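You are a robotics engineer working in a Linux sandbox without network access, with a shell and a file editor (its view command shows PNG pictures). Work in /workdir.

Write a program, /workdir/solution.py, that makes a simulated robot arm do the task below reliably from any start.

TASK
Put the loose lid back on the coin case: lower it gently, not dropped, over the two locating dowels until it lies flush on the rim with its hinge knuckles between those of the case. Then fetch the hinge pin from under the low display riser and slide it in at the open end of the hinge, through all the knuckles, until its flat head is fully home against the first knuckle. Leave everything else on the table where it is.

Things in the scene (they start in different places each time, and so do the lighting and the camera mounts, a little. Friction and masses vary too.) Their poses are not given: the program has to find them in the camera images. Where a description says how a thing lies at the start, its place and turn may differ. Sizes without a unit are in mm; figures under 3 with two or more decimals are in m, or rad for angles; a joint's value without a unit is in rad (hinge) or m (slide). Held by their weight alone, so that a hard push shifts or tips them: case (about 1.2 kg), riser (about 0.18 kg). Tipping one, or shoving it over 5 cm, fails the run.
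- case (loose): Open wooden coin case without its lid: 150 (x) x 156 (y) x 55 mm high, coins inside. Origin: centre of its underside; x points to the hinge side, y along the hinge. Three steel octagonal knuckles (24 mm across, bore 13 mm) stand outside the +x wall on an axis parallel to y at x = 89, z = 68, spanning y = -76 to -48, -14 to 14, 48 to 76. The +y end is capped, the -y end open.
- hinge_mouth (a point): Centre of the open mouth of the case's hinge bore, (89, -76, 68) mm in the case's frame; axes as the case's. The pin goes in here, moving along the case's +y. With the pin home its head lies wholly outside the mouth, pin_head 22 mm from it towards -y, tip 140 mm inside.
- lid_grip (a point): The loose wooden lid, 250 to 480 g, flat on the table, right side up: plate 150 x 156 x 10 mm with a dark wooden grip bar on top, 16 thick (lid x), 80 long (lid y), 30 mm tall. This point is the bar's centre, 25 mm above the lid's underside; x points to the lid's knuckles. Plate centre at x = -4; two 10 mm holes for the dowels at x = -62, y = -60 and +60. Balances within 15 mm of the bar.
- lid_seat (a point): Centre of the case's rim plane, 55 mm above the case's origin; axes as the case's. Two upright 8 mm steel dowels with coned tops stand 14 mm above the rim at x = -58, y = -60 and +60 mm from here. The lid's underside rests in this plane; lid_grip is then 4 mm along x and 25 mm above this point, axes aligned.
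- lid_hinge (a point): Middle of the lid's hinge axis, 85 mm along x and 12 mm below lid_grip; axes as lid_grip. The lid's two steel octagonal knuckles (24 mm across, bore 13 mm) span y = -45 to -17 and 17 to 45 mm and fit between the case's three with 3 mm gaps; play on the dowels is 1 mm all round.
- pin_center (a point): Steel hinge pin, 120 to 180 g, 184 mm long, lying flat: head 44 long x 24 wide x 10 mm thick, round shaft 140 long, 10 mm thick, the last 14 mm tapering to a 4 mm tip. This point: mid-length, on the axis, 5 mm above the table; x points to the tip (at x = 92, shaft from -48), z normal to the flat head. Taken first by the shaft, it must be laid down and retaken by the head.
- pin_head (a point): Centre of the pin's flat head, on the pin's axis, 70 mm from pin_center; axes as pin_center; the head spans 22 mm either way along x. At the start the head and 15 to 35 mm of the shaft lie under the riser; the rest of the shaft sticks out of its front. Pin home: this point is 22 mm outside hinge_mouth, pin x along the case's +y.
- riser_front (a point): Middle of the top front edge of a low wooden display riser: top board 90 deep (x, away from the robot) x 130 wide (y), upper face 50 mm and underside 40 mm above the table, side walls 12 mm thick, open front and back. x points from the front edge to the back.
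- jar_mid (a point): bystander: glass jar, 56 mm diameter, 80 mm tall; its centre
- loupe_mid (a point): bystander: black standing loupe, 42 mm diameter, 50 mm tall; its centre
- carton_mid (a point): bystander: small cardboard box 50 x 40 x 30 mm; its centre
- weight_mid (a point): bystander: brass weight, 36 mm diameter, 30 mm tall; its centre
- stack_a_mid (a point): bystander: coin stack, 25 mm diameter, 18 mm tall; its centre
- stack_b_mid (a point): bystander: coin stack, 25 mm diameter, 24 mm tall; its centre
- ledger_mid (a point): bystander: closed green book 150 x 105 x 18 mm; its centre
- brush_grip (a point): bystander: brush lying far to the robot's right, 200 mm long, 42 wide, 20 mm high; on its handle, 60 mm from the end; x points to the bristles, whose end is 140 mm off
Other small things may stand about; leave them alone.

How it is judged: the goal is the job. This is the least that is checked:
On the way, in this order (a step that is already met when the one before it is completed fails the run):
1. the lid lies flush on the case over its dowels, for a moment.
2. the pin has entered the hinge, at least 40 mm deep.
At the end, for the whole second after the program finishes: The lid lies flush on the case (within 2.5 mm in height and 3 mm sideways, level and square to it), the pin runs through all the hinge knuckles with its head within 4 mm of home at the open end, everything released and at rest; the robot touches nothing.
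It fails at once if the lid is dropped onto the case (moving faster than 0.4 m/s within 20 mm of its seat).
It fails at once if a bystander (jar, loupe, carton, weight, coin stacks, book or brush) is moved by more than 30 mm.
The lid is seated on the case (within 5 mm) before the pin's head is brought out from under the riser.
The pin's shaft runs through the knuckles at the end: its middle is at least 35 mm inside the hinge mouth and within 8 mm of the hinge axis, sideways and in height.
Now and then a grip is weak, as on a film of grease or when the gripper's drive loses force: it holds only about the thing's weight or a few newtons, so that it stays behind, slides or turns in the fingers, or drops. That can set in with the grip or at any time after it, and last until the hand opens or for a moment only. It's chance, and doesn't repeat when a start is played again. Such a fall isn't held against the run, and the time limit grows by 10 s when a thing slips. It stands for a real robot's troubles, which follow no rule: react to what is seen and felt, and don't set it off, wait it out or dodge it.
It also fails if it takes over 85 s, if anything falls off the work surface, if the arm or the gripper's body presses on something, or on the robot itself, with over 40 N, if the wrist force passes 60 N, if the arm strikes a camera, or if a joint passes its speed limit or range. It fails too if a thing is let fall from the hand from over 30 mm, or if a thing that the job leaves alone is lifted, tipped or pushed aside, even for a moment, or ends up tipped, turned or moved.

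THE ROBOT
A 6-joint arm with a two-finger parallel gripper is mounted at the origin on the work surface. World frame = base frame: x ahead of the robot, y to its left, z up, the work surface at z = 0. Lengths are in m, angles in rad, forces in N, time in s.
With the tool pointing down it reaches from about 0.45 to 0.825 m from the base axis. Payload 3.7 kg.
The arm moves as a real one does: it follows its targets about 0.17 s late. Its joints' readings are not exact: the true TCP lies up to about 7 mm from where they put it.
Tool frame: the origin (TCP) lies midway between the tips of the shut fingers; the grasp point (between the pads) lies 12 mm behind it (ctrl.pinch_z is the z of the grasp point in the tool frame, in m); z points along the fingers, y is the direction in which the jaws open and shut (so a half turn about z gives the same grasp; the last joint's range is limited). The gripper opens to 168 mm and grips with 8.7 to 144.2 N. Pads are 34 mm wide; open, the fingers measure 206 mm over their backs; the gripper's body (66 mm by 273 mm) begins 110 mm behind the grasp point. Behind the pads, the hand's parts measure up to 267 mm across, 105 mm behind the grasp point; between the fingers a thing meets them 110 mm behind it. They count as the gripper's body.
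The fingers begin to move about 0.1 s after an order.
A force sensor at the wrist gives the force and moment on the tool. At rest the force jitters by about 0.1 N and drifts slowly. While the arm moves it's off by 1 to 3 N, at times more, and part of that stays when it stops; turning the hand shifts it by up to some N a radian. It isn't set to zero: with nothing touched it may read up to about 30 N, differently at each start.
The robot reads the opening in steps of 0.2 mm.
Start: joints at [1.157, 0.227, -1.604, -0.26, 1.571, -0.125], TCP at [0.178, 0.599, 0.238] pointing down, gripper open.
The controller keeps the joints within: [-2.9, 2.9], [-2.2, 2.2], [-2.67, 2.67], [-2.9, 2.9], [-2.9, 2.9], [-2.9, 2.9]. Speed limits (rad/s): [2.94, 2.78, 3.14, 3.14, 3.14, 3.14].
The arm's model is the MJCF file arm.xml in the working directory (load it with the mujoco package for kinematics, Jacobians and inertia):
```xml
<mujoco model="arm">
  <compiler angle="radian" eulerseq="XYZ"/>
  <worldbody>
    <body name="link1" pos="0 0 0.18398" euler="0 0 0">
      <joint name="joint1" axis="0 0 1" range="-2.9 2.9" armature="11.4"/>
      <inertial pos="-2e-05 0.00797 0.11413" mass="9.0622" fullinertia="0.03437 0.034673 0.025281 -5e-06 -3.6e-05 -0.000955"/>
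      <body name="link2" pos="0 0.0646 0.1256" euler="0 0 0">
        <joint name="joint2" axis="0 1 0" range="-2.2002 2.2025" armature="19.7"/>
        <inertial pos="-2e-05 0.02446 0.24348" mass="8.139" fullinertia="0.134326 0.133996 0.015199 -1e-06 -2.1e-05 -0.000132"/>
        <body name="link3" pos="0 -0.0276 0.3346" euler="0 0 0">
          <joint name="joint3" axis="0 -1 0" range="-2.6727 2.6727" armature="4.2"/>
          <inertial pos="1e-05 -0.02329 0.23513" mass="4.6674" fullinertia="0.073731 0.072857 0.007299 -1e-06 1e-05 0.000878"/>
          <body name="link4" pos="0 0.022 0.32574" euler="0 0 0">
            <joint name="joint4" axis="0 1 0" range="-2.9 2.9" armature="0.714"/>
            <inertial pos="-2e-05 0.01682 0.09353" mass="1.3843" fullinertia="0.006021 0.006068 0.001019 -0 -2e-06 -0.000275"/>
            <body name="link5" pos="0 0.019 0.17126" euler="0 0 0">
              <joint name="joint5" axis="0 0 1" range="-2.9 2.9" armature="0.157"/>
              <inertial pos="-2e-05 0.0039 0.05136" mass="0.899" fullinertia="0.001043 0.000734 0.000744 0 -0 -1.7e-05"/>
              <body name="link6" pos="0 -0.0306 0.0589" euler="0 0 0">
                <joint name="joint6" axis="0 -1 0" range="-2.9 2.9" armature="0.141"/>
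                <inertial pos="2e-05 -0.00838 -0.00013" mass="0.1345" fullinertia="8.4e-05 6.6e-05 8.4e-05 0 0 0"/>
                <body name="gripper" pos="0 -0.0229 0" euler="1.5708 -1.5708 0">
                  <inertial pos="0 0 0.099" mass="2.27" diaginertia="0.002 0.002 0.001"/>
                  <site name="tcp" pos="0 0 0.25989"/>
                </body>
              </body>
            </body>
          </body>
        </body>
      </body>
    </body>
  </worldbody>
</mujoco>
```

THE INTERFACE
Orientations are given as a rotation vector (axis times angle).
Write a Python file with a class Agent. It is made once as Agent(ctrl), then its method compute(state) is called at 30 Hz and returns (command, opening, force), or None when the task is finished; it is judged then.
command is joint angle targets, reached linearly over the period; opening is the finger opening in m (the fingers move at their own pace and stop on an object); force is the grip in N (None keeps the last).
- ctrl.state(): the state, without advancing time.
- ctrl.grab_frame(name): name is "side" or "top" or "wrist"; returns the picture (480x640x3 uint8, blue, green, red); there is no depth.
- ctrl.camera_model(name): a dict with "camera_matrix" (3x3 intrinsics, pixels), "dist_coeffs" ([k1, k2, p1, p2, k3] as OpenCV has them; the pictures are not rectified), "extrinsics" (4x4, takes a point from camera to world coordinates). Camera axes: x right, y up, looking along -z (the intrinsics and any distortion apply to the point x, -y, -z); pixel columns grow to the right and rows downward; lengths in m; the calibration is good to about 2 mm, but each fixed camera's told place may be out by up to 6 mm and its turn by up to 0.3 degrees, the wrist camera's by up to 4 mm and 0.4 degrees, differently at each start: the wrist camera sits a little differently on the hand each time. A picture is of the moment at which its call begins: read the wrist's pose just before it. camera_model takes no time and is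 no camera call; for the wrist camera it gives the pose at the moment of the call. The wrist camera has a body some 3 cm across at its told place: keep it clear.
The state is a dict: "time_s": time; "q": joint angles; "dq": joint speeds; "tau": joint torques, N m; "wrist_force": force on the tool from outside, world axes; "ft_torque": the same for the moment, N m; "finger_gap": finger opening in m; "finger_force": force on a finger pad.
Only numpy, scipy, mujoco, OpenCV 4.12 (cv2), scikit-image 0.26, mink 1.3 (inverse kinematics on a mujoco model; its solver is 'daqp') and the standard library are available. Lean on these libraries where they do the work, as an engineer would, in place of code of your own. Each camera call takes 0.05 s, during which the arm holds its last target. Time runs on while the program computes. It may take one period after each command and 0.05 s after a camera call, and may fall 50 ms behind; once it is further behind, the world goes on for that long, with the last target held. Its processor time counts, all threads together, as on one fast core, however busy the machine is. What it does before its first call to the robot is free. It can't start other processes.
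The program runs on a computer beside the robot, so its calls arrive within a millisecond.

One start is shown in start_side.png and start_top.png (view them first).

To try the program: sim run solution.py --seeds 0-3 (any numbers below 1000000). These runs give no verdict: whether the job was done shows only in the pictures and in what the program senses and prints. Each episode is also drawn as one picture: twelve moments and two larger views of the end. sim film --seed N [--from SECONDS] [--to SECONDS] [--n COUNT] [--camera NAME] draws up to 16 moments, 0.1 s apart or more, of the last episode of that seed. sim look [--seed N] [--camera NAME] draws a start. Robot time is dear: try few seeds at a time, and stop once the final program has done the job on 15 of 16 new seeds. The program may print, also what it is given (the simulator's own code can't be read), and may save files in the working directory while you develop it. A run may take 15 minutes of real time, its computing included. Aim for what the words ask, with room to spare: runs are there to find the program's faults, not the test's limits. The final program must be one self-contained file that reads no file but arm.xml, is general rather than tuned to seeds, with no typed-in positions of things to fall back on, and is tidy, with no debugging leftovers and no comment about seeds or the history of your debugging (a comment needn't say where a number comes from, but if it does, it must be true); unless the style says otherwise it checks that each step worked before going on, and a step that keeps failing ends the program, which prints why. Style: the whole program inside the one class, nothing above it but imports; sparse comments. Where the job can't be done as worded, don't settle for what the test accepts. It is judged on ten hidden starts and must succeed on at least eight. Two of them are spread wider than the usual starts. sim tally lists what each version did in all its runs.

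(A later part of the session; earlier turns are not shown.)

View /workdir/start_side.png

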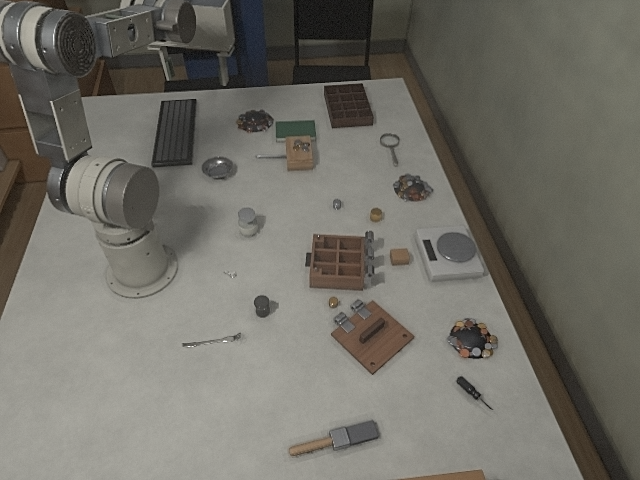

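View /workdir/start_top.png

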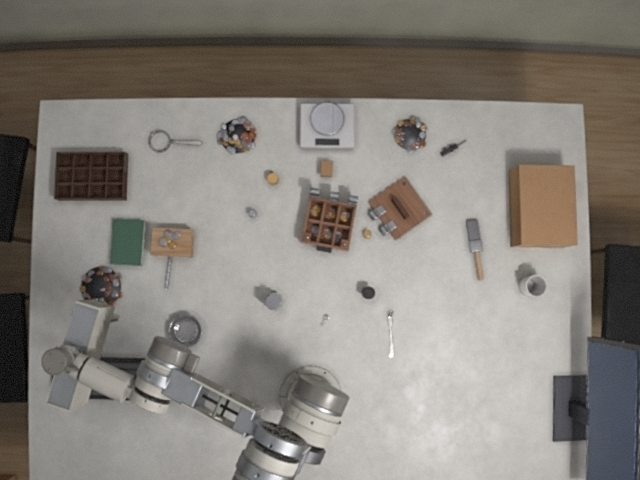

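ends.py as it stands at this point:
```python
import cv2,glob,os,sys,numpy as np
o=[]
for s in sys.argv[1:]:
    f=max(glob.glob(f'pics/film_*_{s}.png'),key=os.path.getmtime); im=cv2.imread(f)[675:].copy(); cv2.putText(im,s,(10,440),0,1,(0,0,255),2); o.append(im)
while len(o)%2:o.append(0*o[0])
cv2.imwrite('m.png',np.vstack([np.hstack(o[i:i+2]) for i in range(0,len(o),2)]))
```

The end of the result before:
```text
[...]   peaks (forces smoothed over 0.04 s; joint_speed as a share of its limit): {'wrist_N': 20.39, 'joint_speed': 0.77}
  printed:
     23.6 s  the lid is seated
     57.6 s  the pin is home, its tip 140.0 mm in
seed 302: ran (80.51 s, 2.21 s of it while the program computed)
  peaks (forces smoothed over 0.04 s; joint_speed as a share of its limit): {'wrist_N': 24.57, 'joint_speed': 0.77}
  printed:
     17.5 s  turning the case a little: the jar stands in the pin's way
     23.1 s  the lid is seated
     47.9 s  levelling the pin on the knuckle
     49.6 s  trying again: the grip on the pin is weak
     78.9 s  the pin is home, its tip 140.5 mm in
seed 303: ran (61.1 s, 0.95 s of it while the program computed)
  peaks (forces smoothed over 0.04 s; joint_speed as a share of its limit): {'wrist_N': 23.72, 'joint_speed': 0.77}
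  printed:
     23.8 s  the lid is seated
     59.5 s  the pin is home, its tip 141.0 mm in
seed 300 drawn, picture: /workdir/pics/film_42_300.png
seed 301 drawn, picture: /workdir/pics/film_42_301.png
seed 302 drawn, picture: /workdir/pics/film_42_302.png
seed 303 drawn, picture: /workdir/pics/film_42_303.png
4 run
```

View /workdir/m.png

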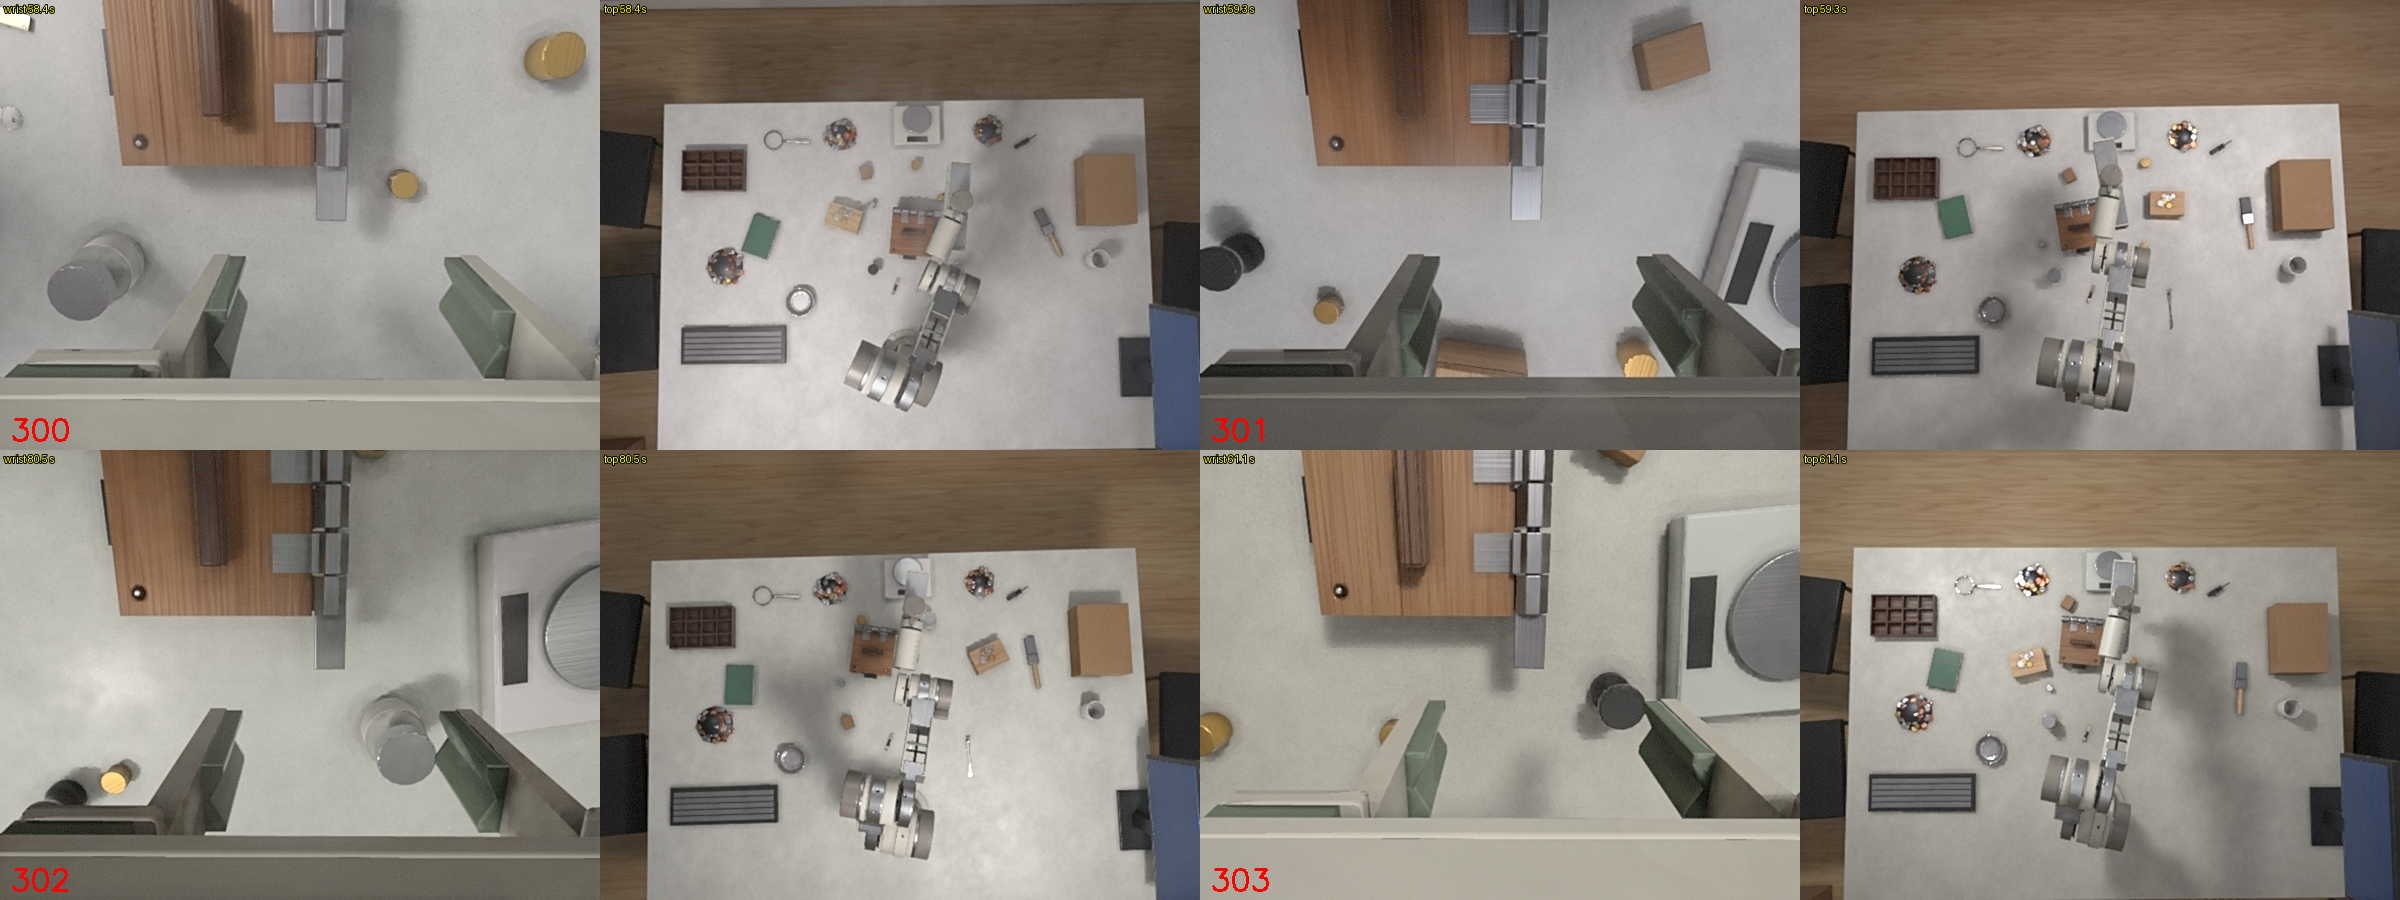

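```bash
cd /workdir && sim film --seed 302 --from 47.5 --to 66 --n 16 --camera wrist; sim tally | tail -3
```

```text
picture: /workdir/pics/part_3_302.png
version 14, dev.py: 2 runs, on seeds 0,48; peak wrist force 26 N, highest fall 45 mm, largest shift of a thing to be left alone 0 mm
version 15, dev.py: 4 runs, on seeds 200-203; peak wrist force 22 N, highest fall 0 mm, largest shift of a thing to be left alone 0 mm
version 16, solution.py as it stands: 4 runs, on seeds 300-303; peak wrist force 25 N, highest fall 0 mm, largest shift of a thing to be left alone 0 mm
```

View /workdir/pics/part_3_302.png

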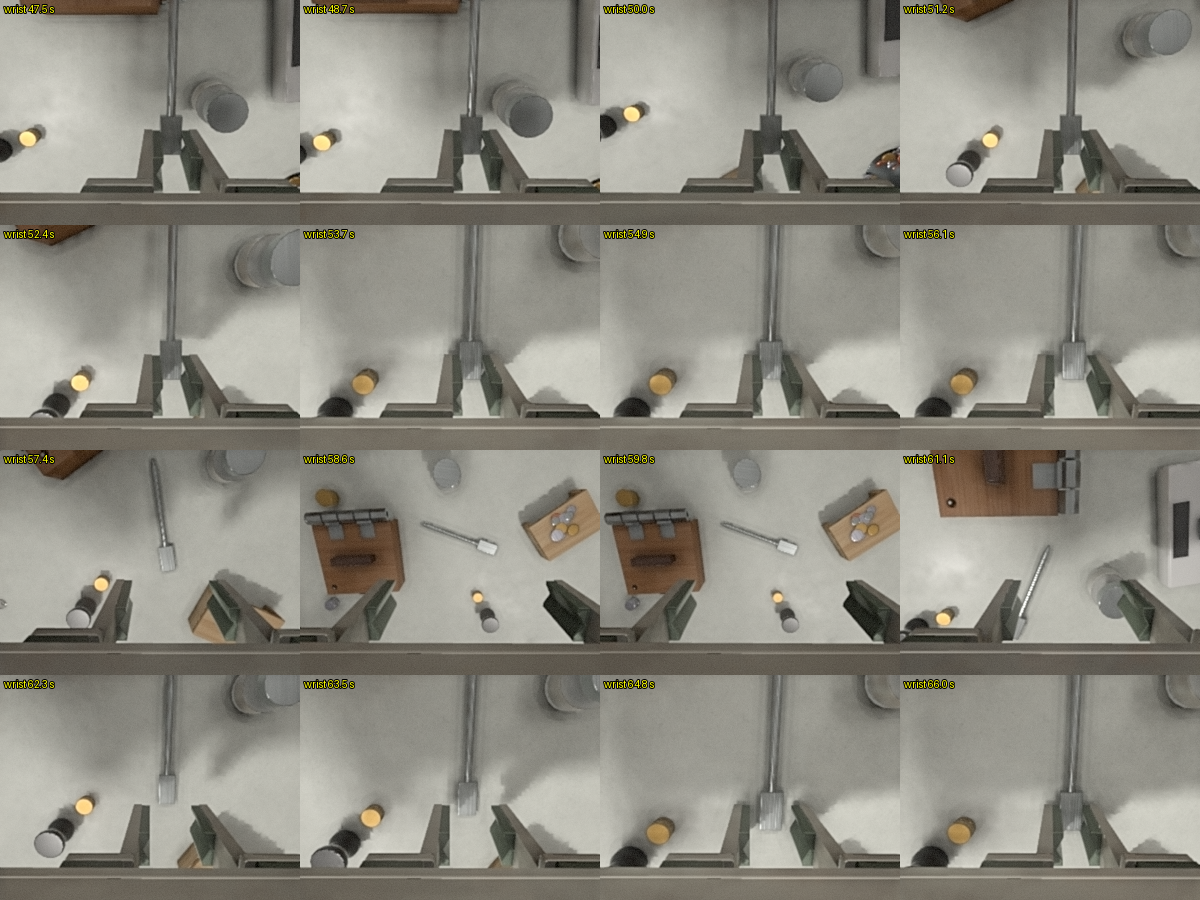

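```bash
cd /workdir && sim run solution.py --seeds 304-307 | grep -v drawn; python ends.py 304 305 306 307
```

View /workdir/m.png

```text
seed 304: ran (55.73 s, 0.98 s of it while the program computed)
  peaks (forces smoothed over 0.04 s; joint_speed as a share of its limit): {'wrist_N': 20.24, 'joint_speed': 0.77}
  printed:
     20.5 s  the lid is seated
     54.0 s  the pin is home, its tip 140.0 mm in
seed 305: ran (62.03 s, 0.94 s of it while the program computed)
  peaks (forces smoothed over 0.04 s; joint_speed as a share of its limit): {'wrist_N': 21.46, 'joint_speed': 0.78}
  printed:
     23.1 s  the lid is seated
     60.4 s  the pin is home, its tip 139.5 mm in
seed 306: ran (58.63 s, 1.02 s of it while the program computed)
  peaks (forces smoothed over 0.04 s; joint_speed as a share of its limit): {'wrist_N': 19.34, 'joint_speed': 0.77}
  printed:
     22.9 s  the lid is seated
     57.0 s  the pin is home, its tip 140.0 mm in
seed 307: ran (74.93 s, 2.02 s of it while the program computed)
  peaks (forces smoothed over 0.04 s; joint_speed as a share of its limit): {'wrist_N': 18.83, 'joint_speed': 0.77}
  printed:
     22.7 s  the lid is seated
     32.7 s  trying again: the grip on the pin is weak
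     73.3 s  the pin is home, its tip 140.0 mm in
4 run
```

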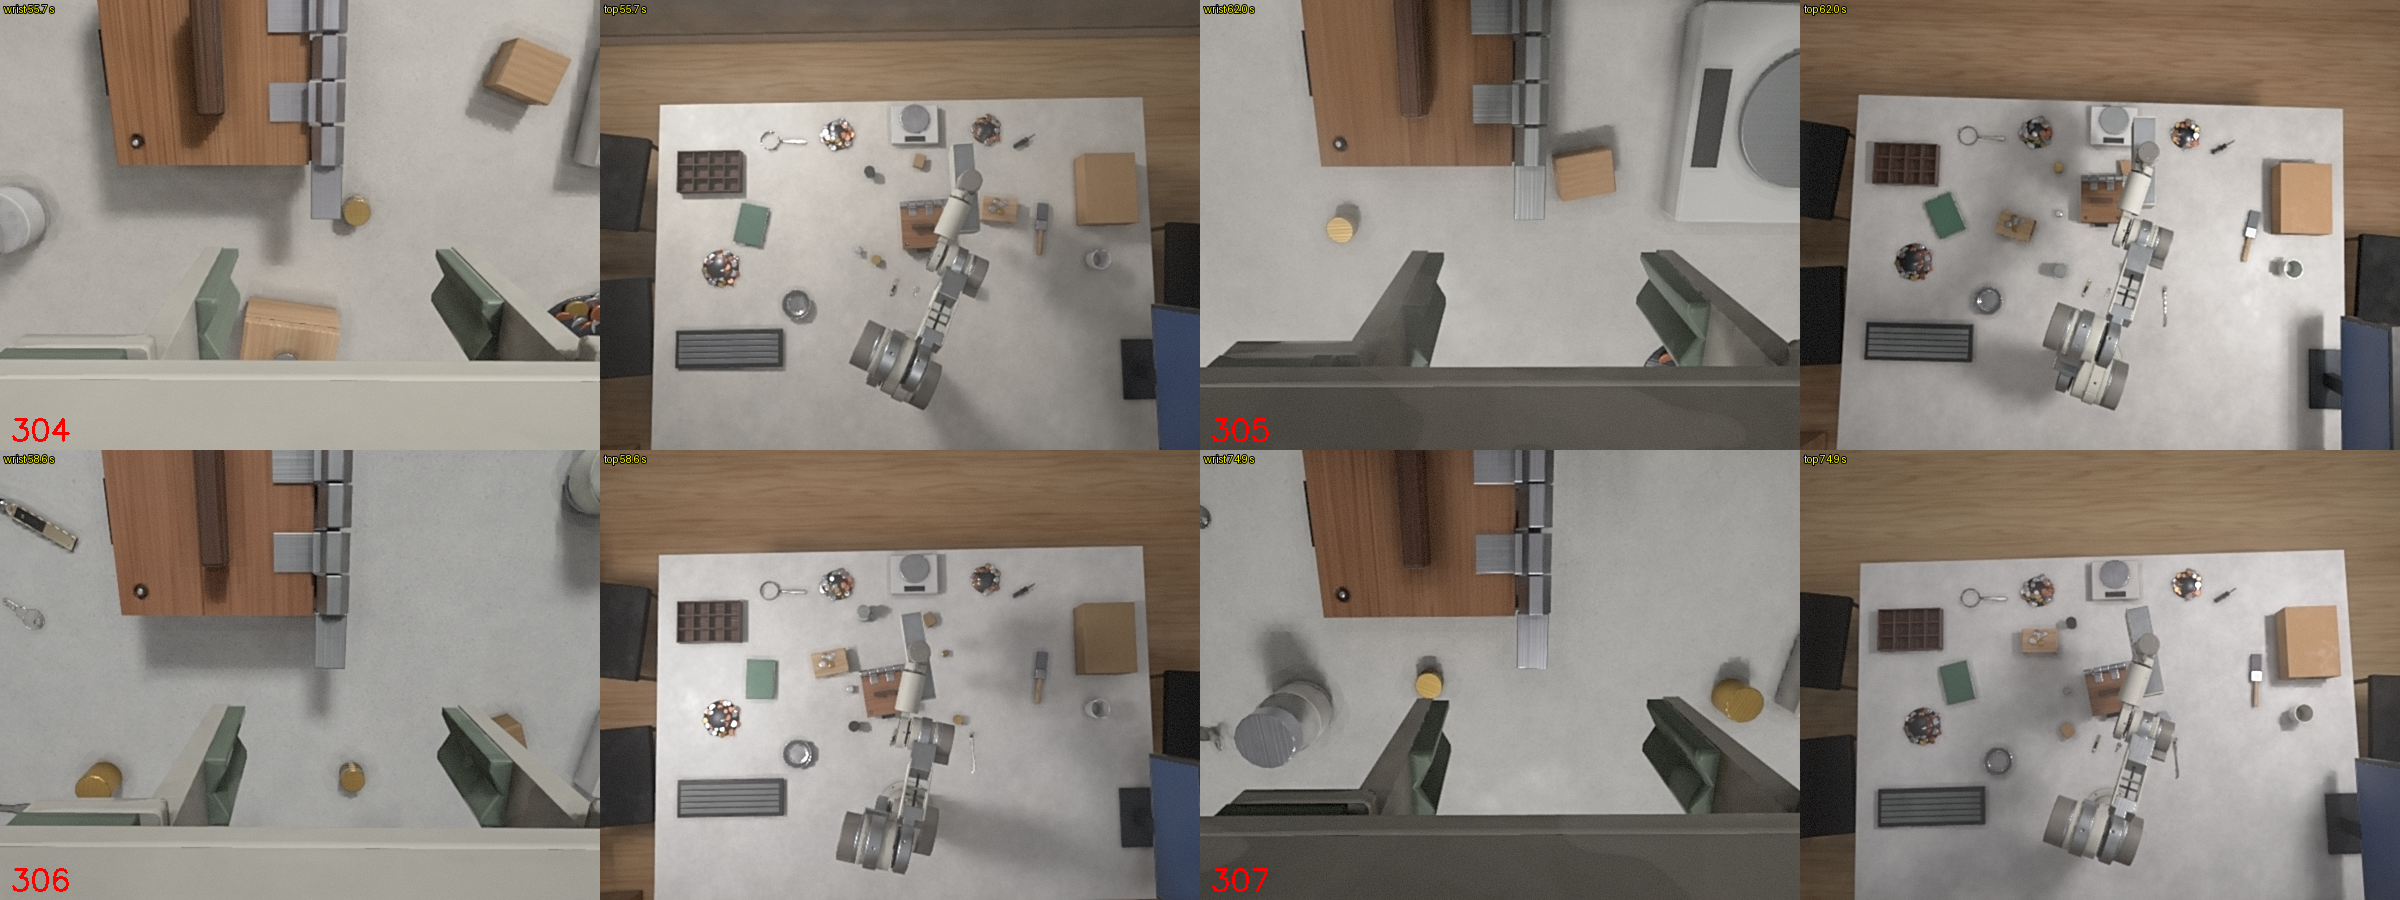

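```bash
cd /workdir && sim run solution.py --seeds 308-311 | grep -v drawn; python ends.py 308 309 310 311; sim tally | tail -1
```

View /workdir/m.png

```text
seed 308: ran (56.9 s, 0.98 s of it while the program computed)
  peaks (forces smoothed over 0.04 s; joint_speed as a share of its limit): {'wrist_N': 19.29, 'joint_speed': 0.77}
  printed:
     21.2 s  the lid is seated
     55.2 s  the pin is home, its tip 139.5 mm in
seed 309: ran (59.36 s, 0.94 s of it while the program computed)
  peaks (forces smoothed over 0.04 s; joint_speed as a share of its limit): {'wrist_N': 19.59, 'joint_speed': 0.79}
  printed:
     23.9 s  the lid is seated
     57.7 s  the pin is home, its tip 140.5 mm in
seed 310: ran (75.09 s, 1.46 s of it while the program computed)
  peaks (forces smoothed over 0.04 s; joint_speed as a share of its limit): {'wrist_N': 22.58, 'joint_speed': 0.77}
  printed:
     13.7 s  trying again: the grip on the lid is weak
     40.0 s  the lid is seated
     73.5 s  the pin is home, its tip 138.5 mm in
seed 311: ran (56.86 s, 0.97 s of it while the program computed)
  peaks (forces smoothed over 0.04 s; joint_speed as a share of its limit): {'wrist_N': 17.76, 'joint_speed': 0.76}
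  printed:
     20.8 s  the lid is seated
     55.2 s  the pin is home, its tip 138.5 mm in
4 run
version 16, solution.py as it stands: 12 runs, on seeds 300-311; peak wrist force 25 N, highest fall 0 mm, largest shift of a thing to be left alone 0 mm
```

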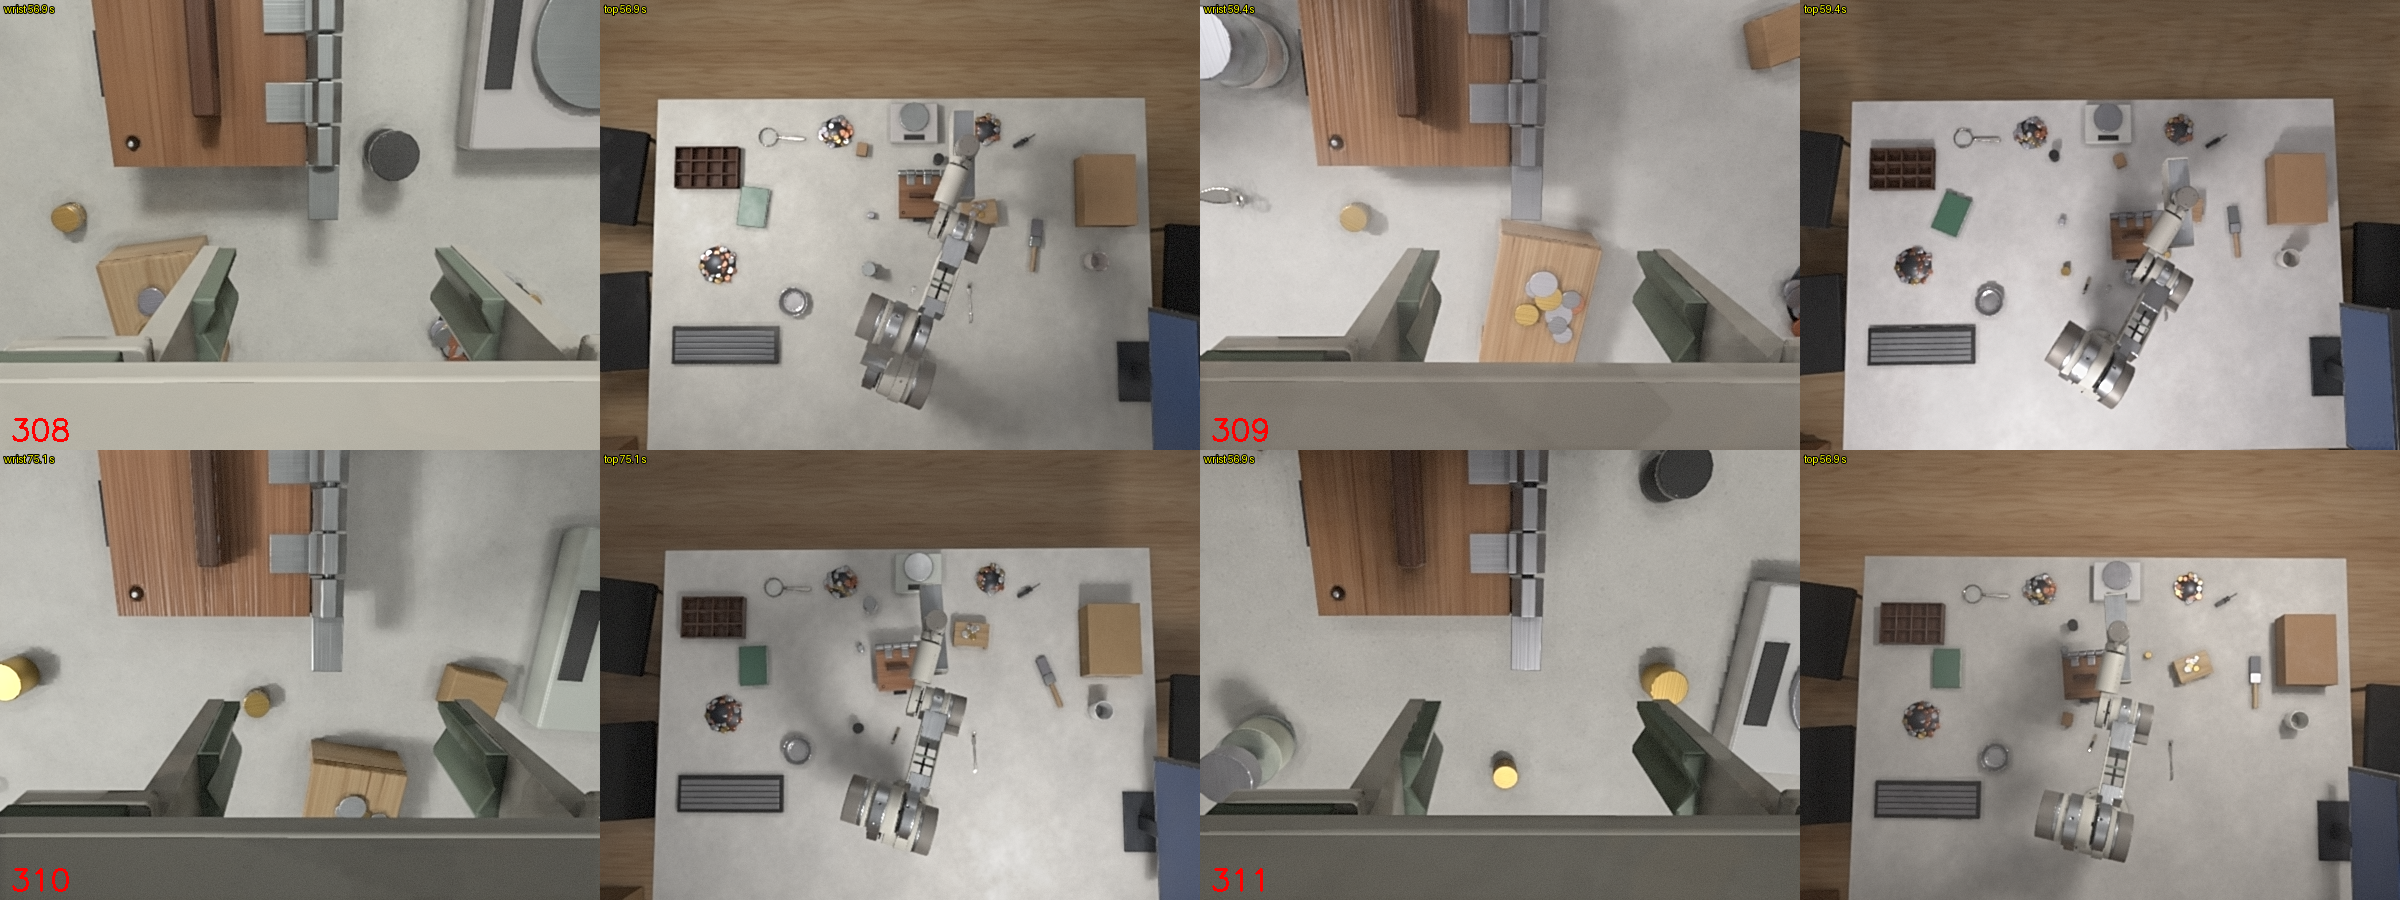

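```bash
cd /workdir && sim run solution.py --seeds 312-315 | grep -v drawn; python ends.py 312 313 314 315; sim tally | tail -1
```

View /workdir/m.png

```bash
cd /workdir && grep -nE "#|seed|note|debug|open\(|pickle" solution.py; python - <<'EOF'
import ast,re
src=open('solution.py').read(); t=ast.parse(src)
print([type(n).__name__ for n in t.body])
c=t.body[-1]
for n in c.body:
    names=[n.name] if hasattr(n,'name') else [x.id for x in ast.walk(n) if isinstance(x,ast.Name) and isinstance(x.ctx,ast.Store)]
    for k in names:
        if len(re.findall(r'\b'+k+r'\b',src))<2: print('unused',k)
    if isinstance(n,ast.FunctionDef):
        st={x.id for x in ast.walk(n) if isinstance(x,ast.Name) and isinstance(x.ctx,ast.Store)}|{a.arg for a in n.args.args}
        ld={x.id for x in ast.walk(n) if isinstance(x,ast.Name) and isinstance(x.ctx,ast.Load)}
        if st-ld-{'_','self'}: print(n.name,st-ld-{'_','self'})
EOF
wc -l solution.py
```

```text
seed 312: ran (63.21 s, 1.09 s of it while the program computed)
  peaks (forces smoothed over 0.04 s; joint_speed as a share of its limit): {'wrist_N': 15.21, 'joint_speed': 0.77}
  printed:
     25.1 s  the lid is seated
     61.5 s  the pin is home, its tip 140.0 mm in
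seed 313: ran (63.59 s, 1.07 s of it while the program computed)
  peaks (forces smoothed over 0.04 s; joint_speed as a share of its limit): {'wrist_N': 18.05, 'joint_speed': 0.77}
  printed:
     23.7 s  the lid is seated
     50.9 s  levelling the pin on the knuckle
     61.9 s  the pin is home, its tip 141.0 mm in
seed 314: ran (59.86 s, 0.97 s of it while the program computed)
  peaks (forces smoothed over 0.04 s; joint_speed as a share of its limit): {'wrist_N': 22.42, 'joint_speed': 0.77}
  printed:
     24.1 s  the lid is seated
     58.2 s  the pin is home, its tip 141.5 mm in
seed 315: ran (70.01 s, 1.46 s of it while the program computed)
  peaks (forces smoothed over 0.04 s; joint_speed as a share of its limit): {'wrist_N': 19.98, 'joint_speed': 0.77}
  printed:
     12.3 s  trying again: the lid has slipped out of the fingers
     34.3 s  the lid is seated
     68.3 s  the pin is home, its tip 141.0 mm in
4 run
version 16, solution.py as it stands: 16 runs, on seeds 300-315; peak wrist force 25 N, highest fall 0 mm, largest shift of a thing to be left alone 0 mm
```

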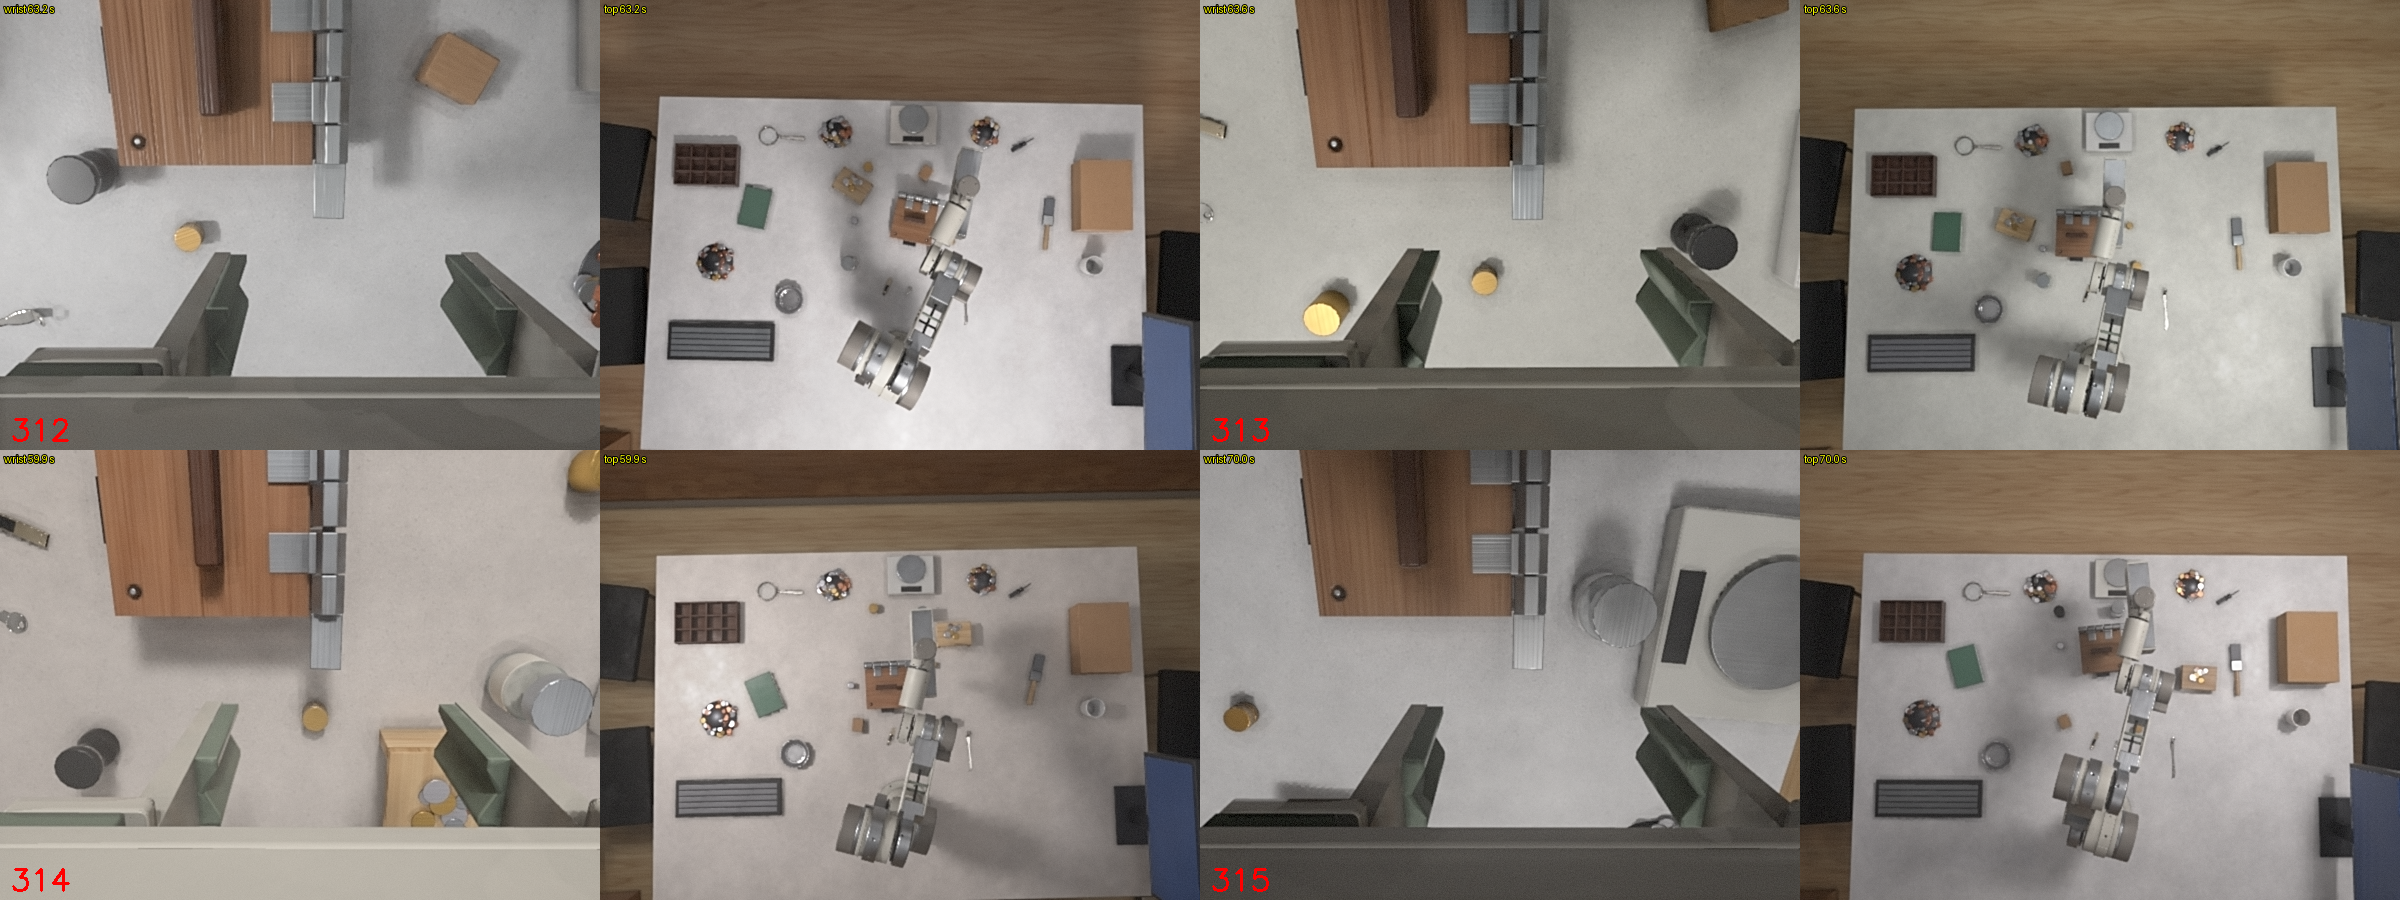

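```text
27:    # Boxes in mm as (x0, x1, y0, y1, z0, z1), from the centre of the thing's underside or of the pin.
38:    # Plan views: their height, then rectangles in mm with their redness and darkness.
88:    # ---- the job
155:    # ---- the lid
307:    # ---- the pin
486:            # A pin that is only partly in hangs down by its head as far as the bores let it.
498:    # ---- planning on the map of the table
603:    # ---- vision
827:    # ---- motion
916:                # The moment shows a level push far more cleanly than the force does; rubbing is discounted.
920:                # Meeting a surface is a sudden rise; drift and a load turning flat are slow ones.
962:            # A hanging pin is laid over by coming down on a slant.
1007:    # ---- geometry
['Import', 'Import', 'Import', 'Import', 'Import', 'ImportFrom', 'ImportFrom', 'ClassDef']
unused __init__
unused compute
1047 solution.py
```

```bash
cd /workdir && sim tally
```

```text
versions 1-4: 4 runs
version 5, dev.py: 1 runs, on seeds 0; peak wrist force 18 N, highest fall 0 mm, largest shift of a thing to be left alone 0 mm
version 6, dev.py: 1 runs, on seeds 1; peak wrist force 10 N, highest fall 0 mm, largest shift of a thing to be left alone 0 mm
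version 7, dev.py: 3 runs, on seeds 1,32,99; peak wrist force 21 N, highest fall 0 mm, largest shift of a thing to be left alone 0 mm
version 8, dev.py: 9 runs, on seeds 15,18,58,64,85,104,125,127-128; peak wrist force 3 N, highest fall 0 mm, largest shift of a thing to be left alone 0 mm
version 9, dev.py: 4 runs, on seeds 5,29,38,48; peak wrist force 28 N, highest fall 2 mm, largest shift of a thing to be left alone 0 mm
version 10, dev.py: 4 runs, on seeds 0,32,38,48; peak wrist force 22 N, highest fall 92 mm, largest shift of a thing to be left alone 4 mm
version 11, dev.py: 2 runs, on seeds 32,38; peak wrist force 22 N, highest fall 43 mm, largest shift of a thing to be left alone 2 mm
version 12, dev.py: 2 runs, on seeds 1,38; peak wrist force 21 N, highest fall 23 mm, largest shift of a thing to be left alone 0 mm
version 13, dev.py: 2 runs, on seeds 29,38; peak wrist force 23 N, highest fall 9 mm, largest shift of a thing to be left alone 0 mm
version 14, dev.py: 2 runs, on seeds 0,48; peak wrist force 26 N, highest fall 45 mm, largest shift of a thing to be left alone 0 mm
version 15, dev.py: 4 runs, on seeds 200-203; peak wrist force 22 N, highest fall 0 mm, largest shift of a thing to be left alone 0 mm
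version 16, solution.py as it stands: 16 runs, on seeds 300-315; peak wrist force 25 N, highest fall 0 mm, largest shift of a thing to be left alone 0 mm
```

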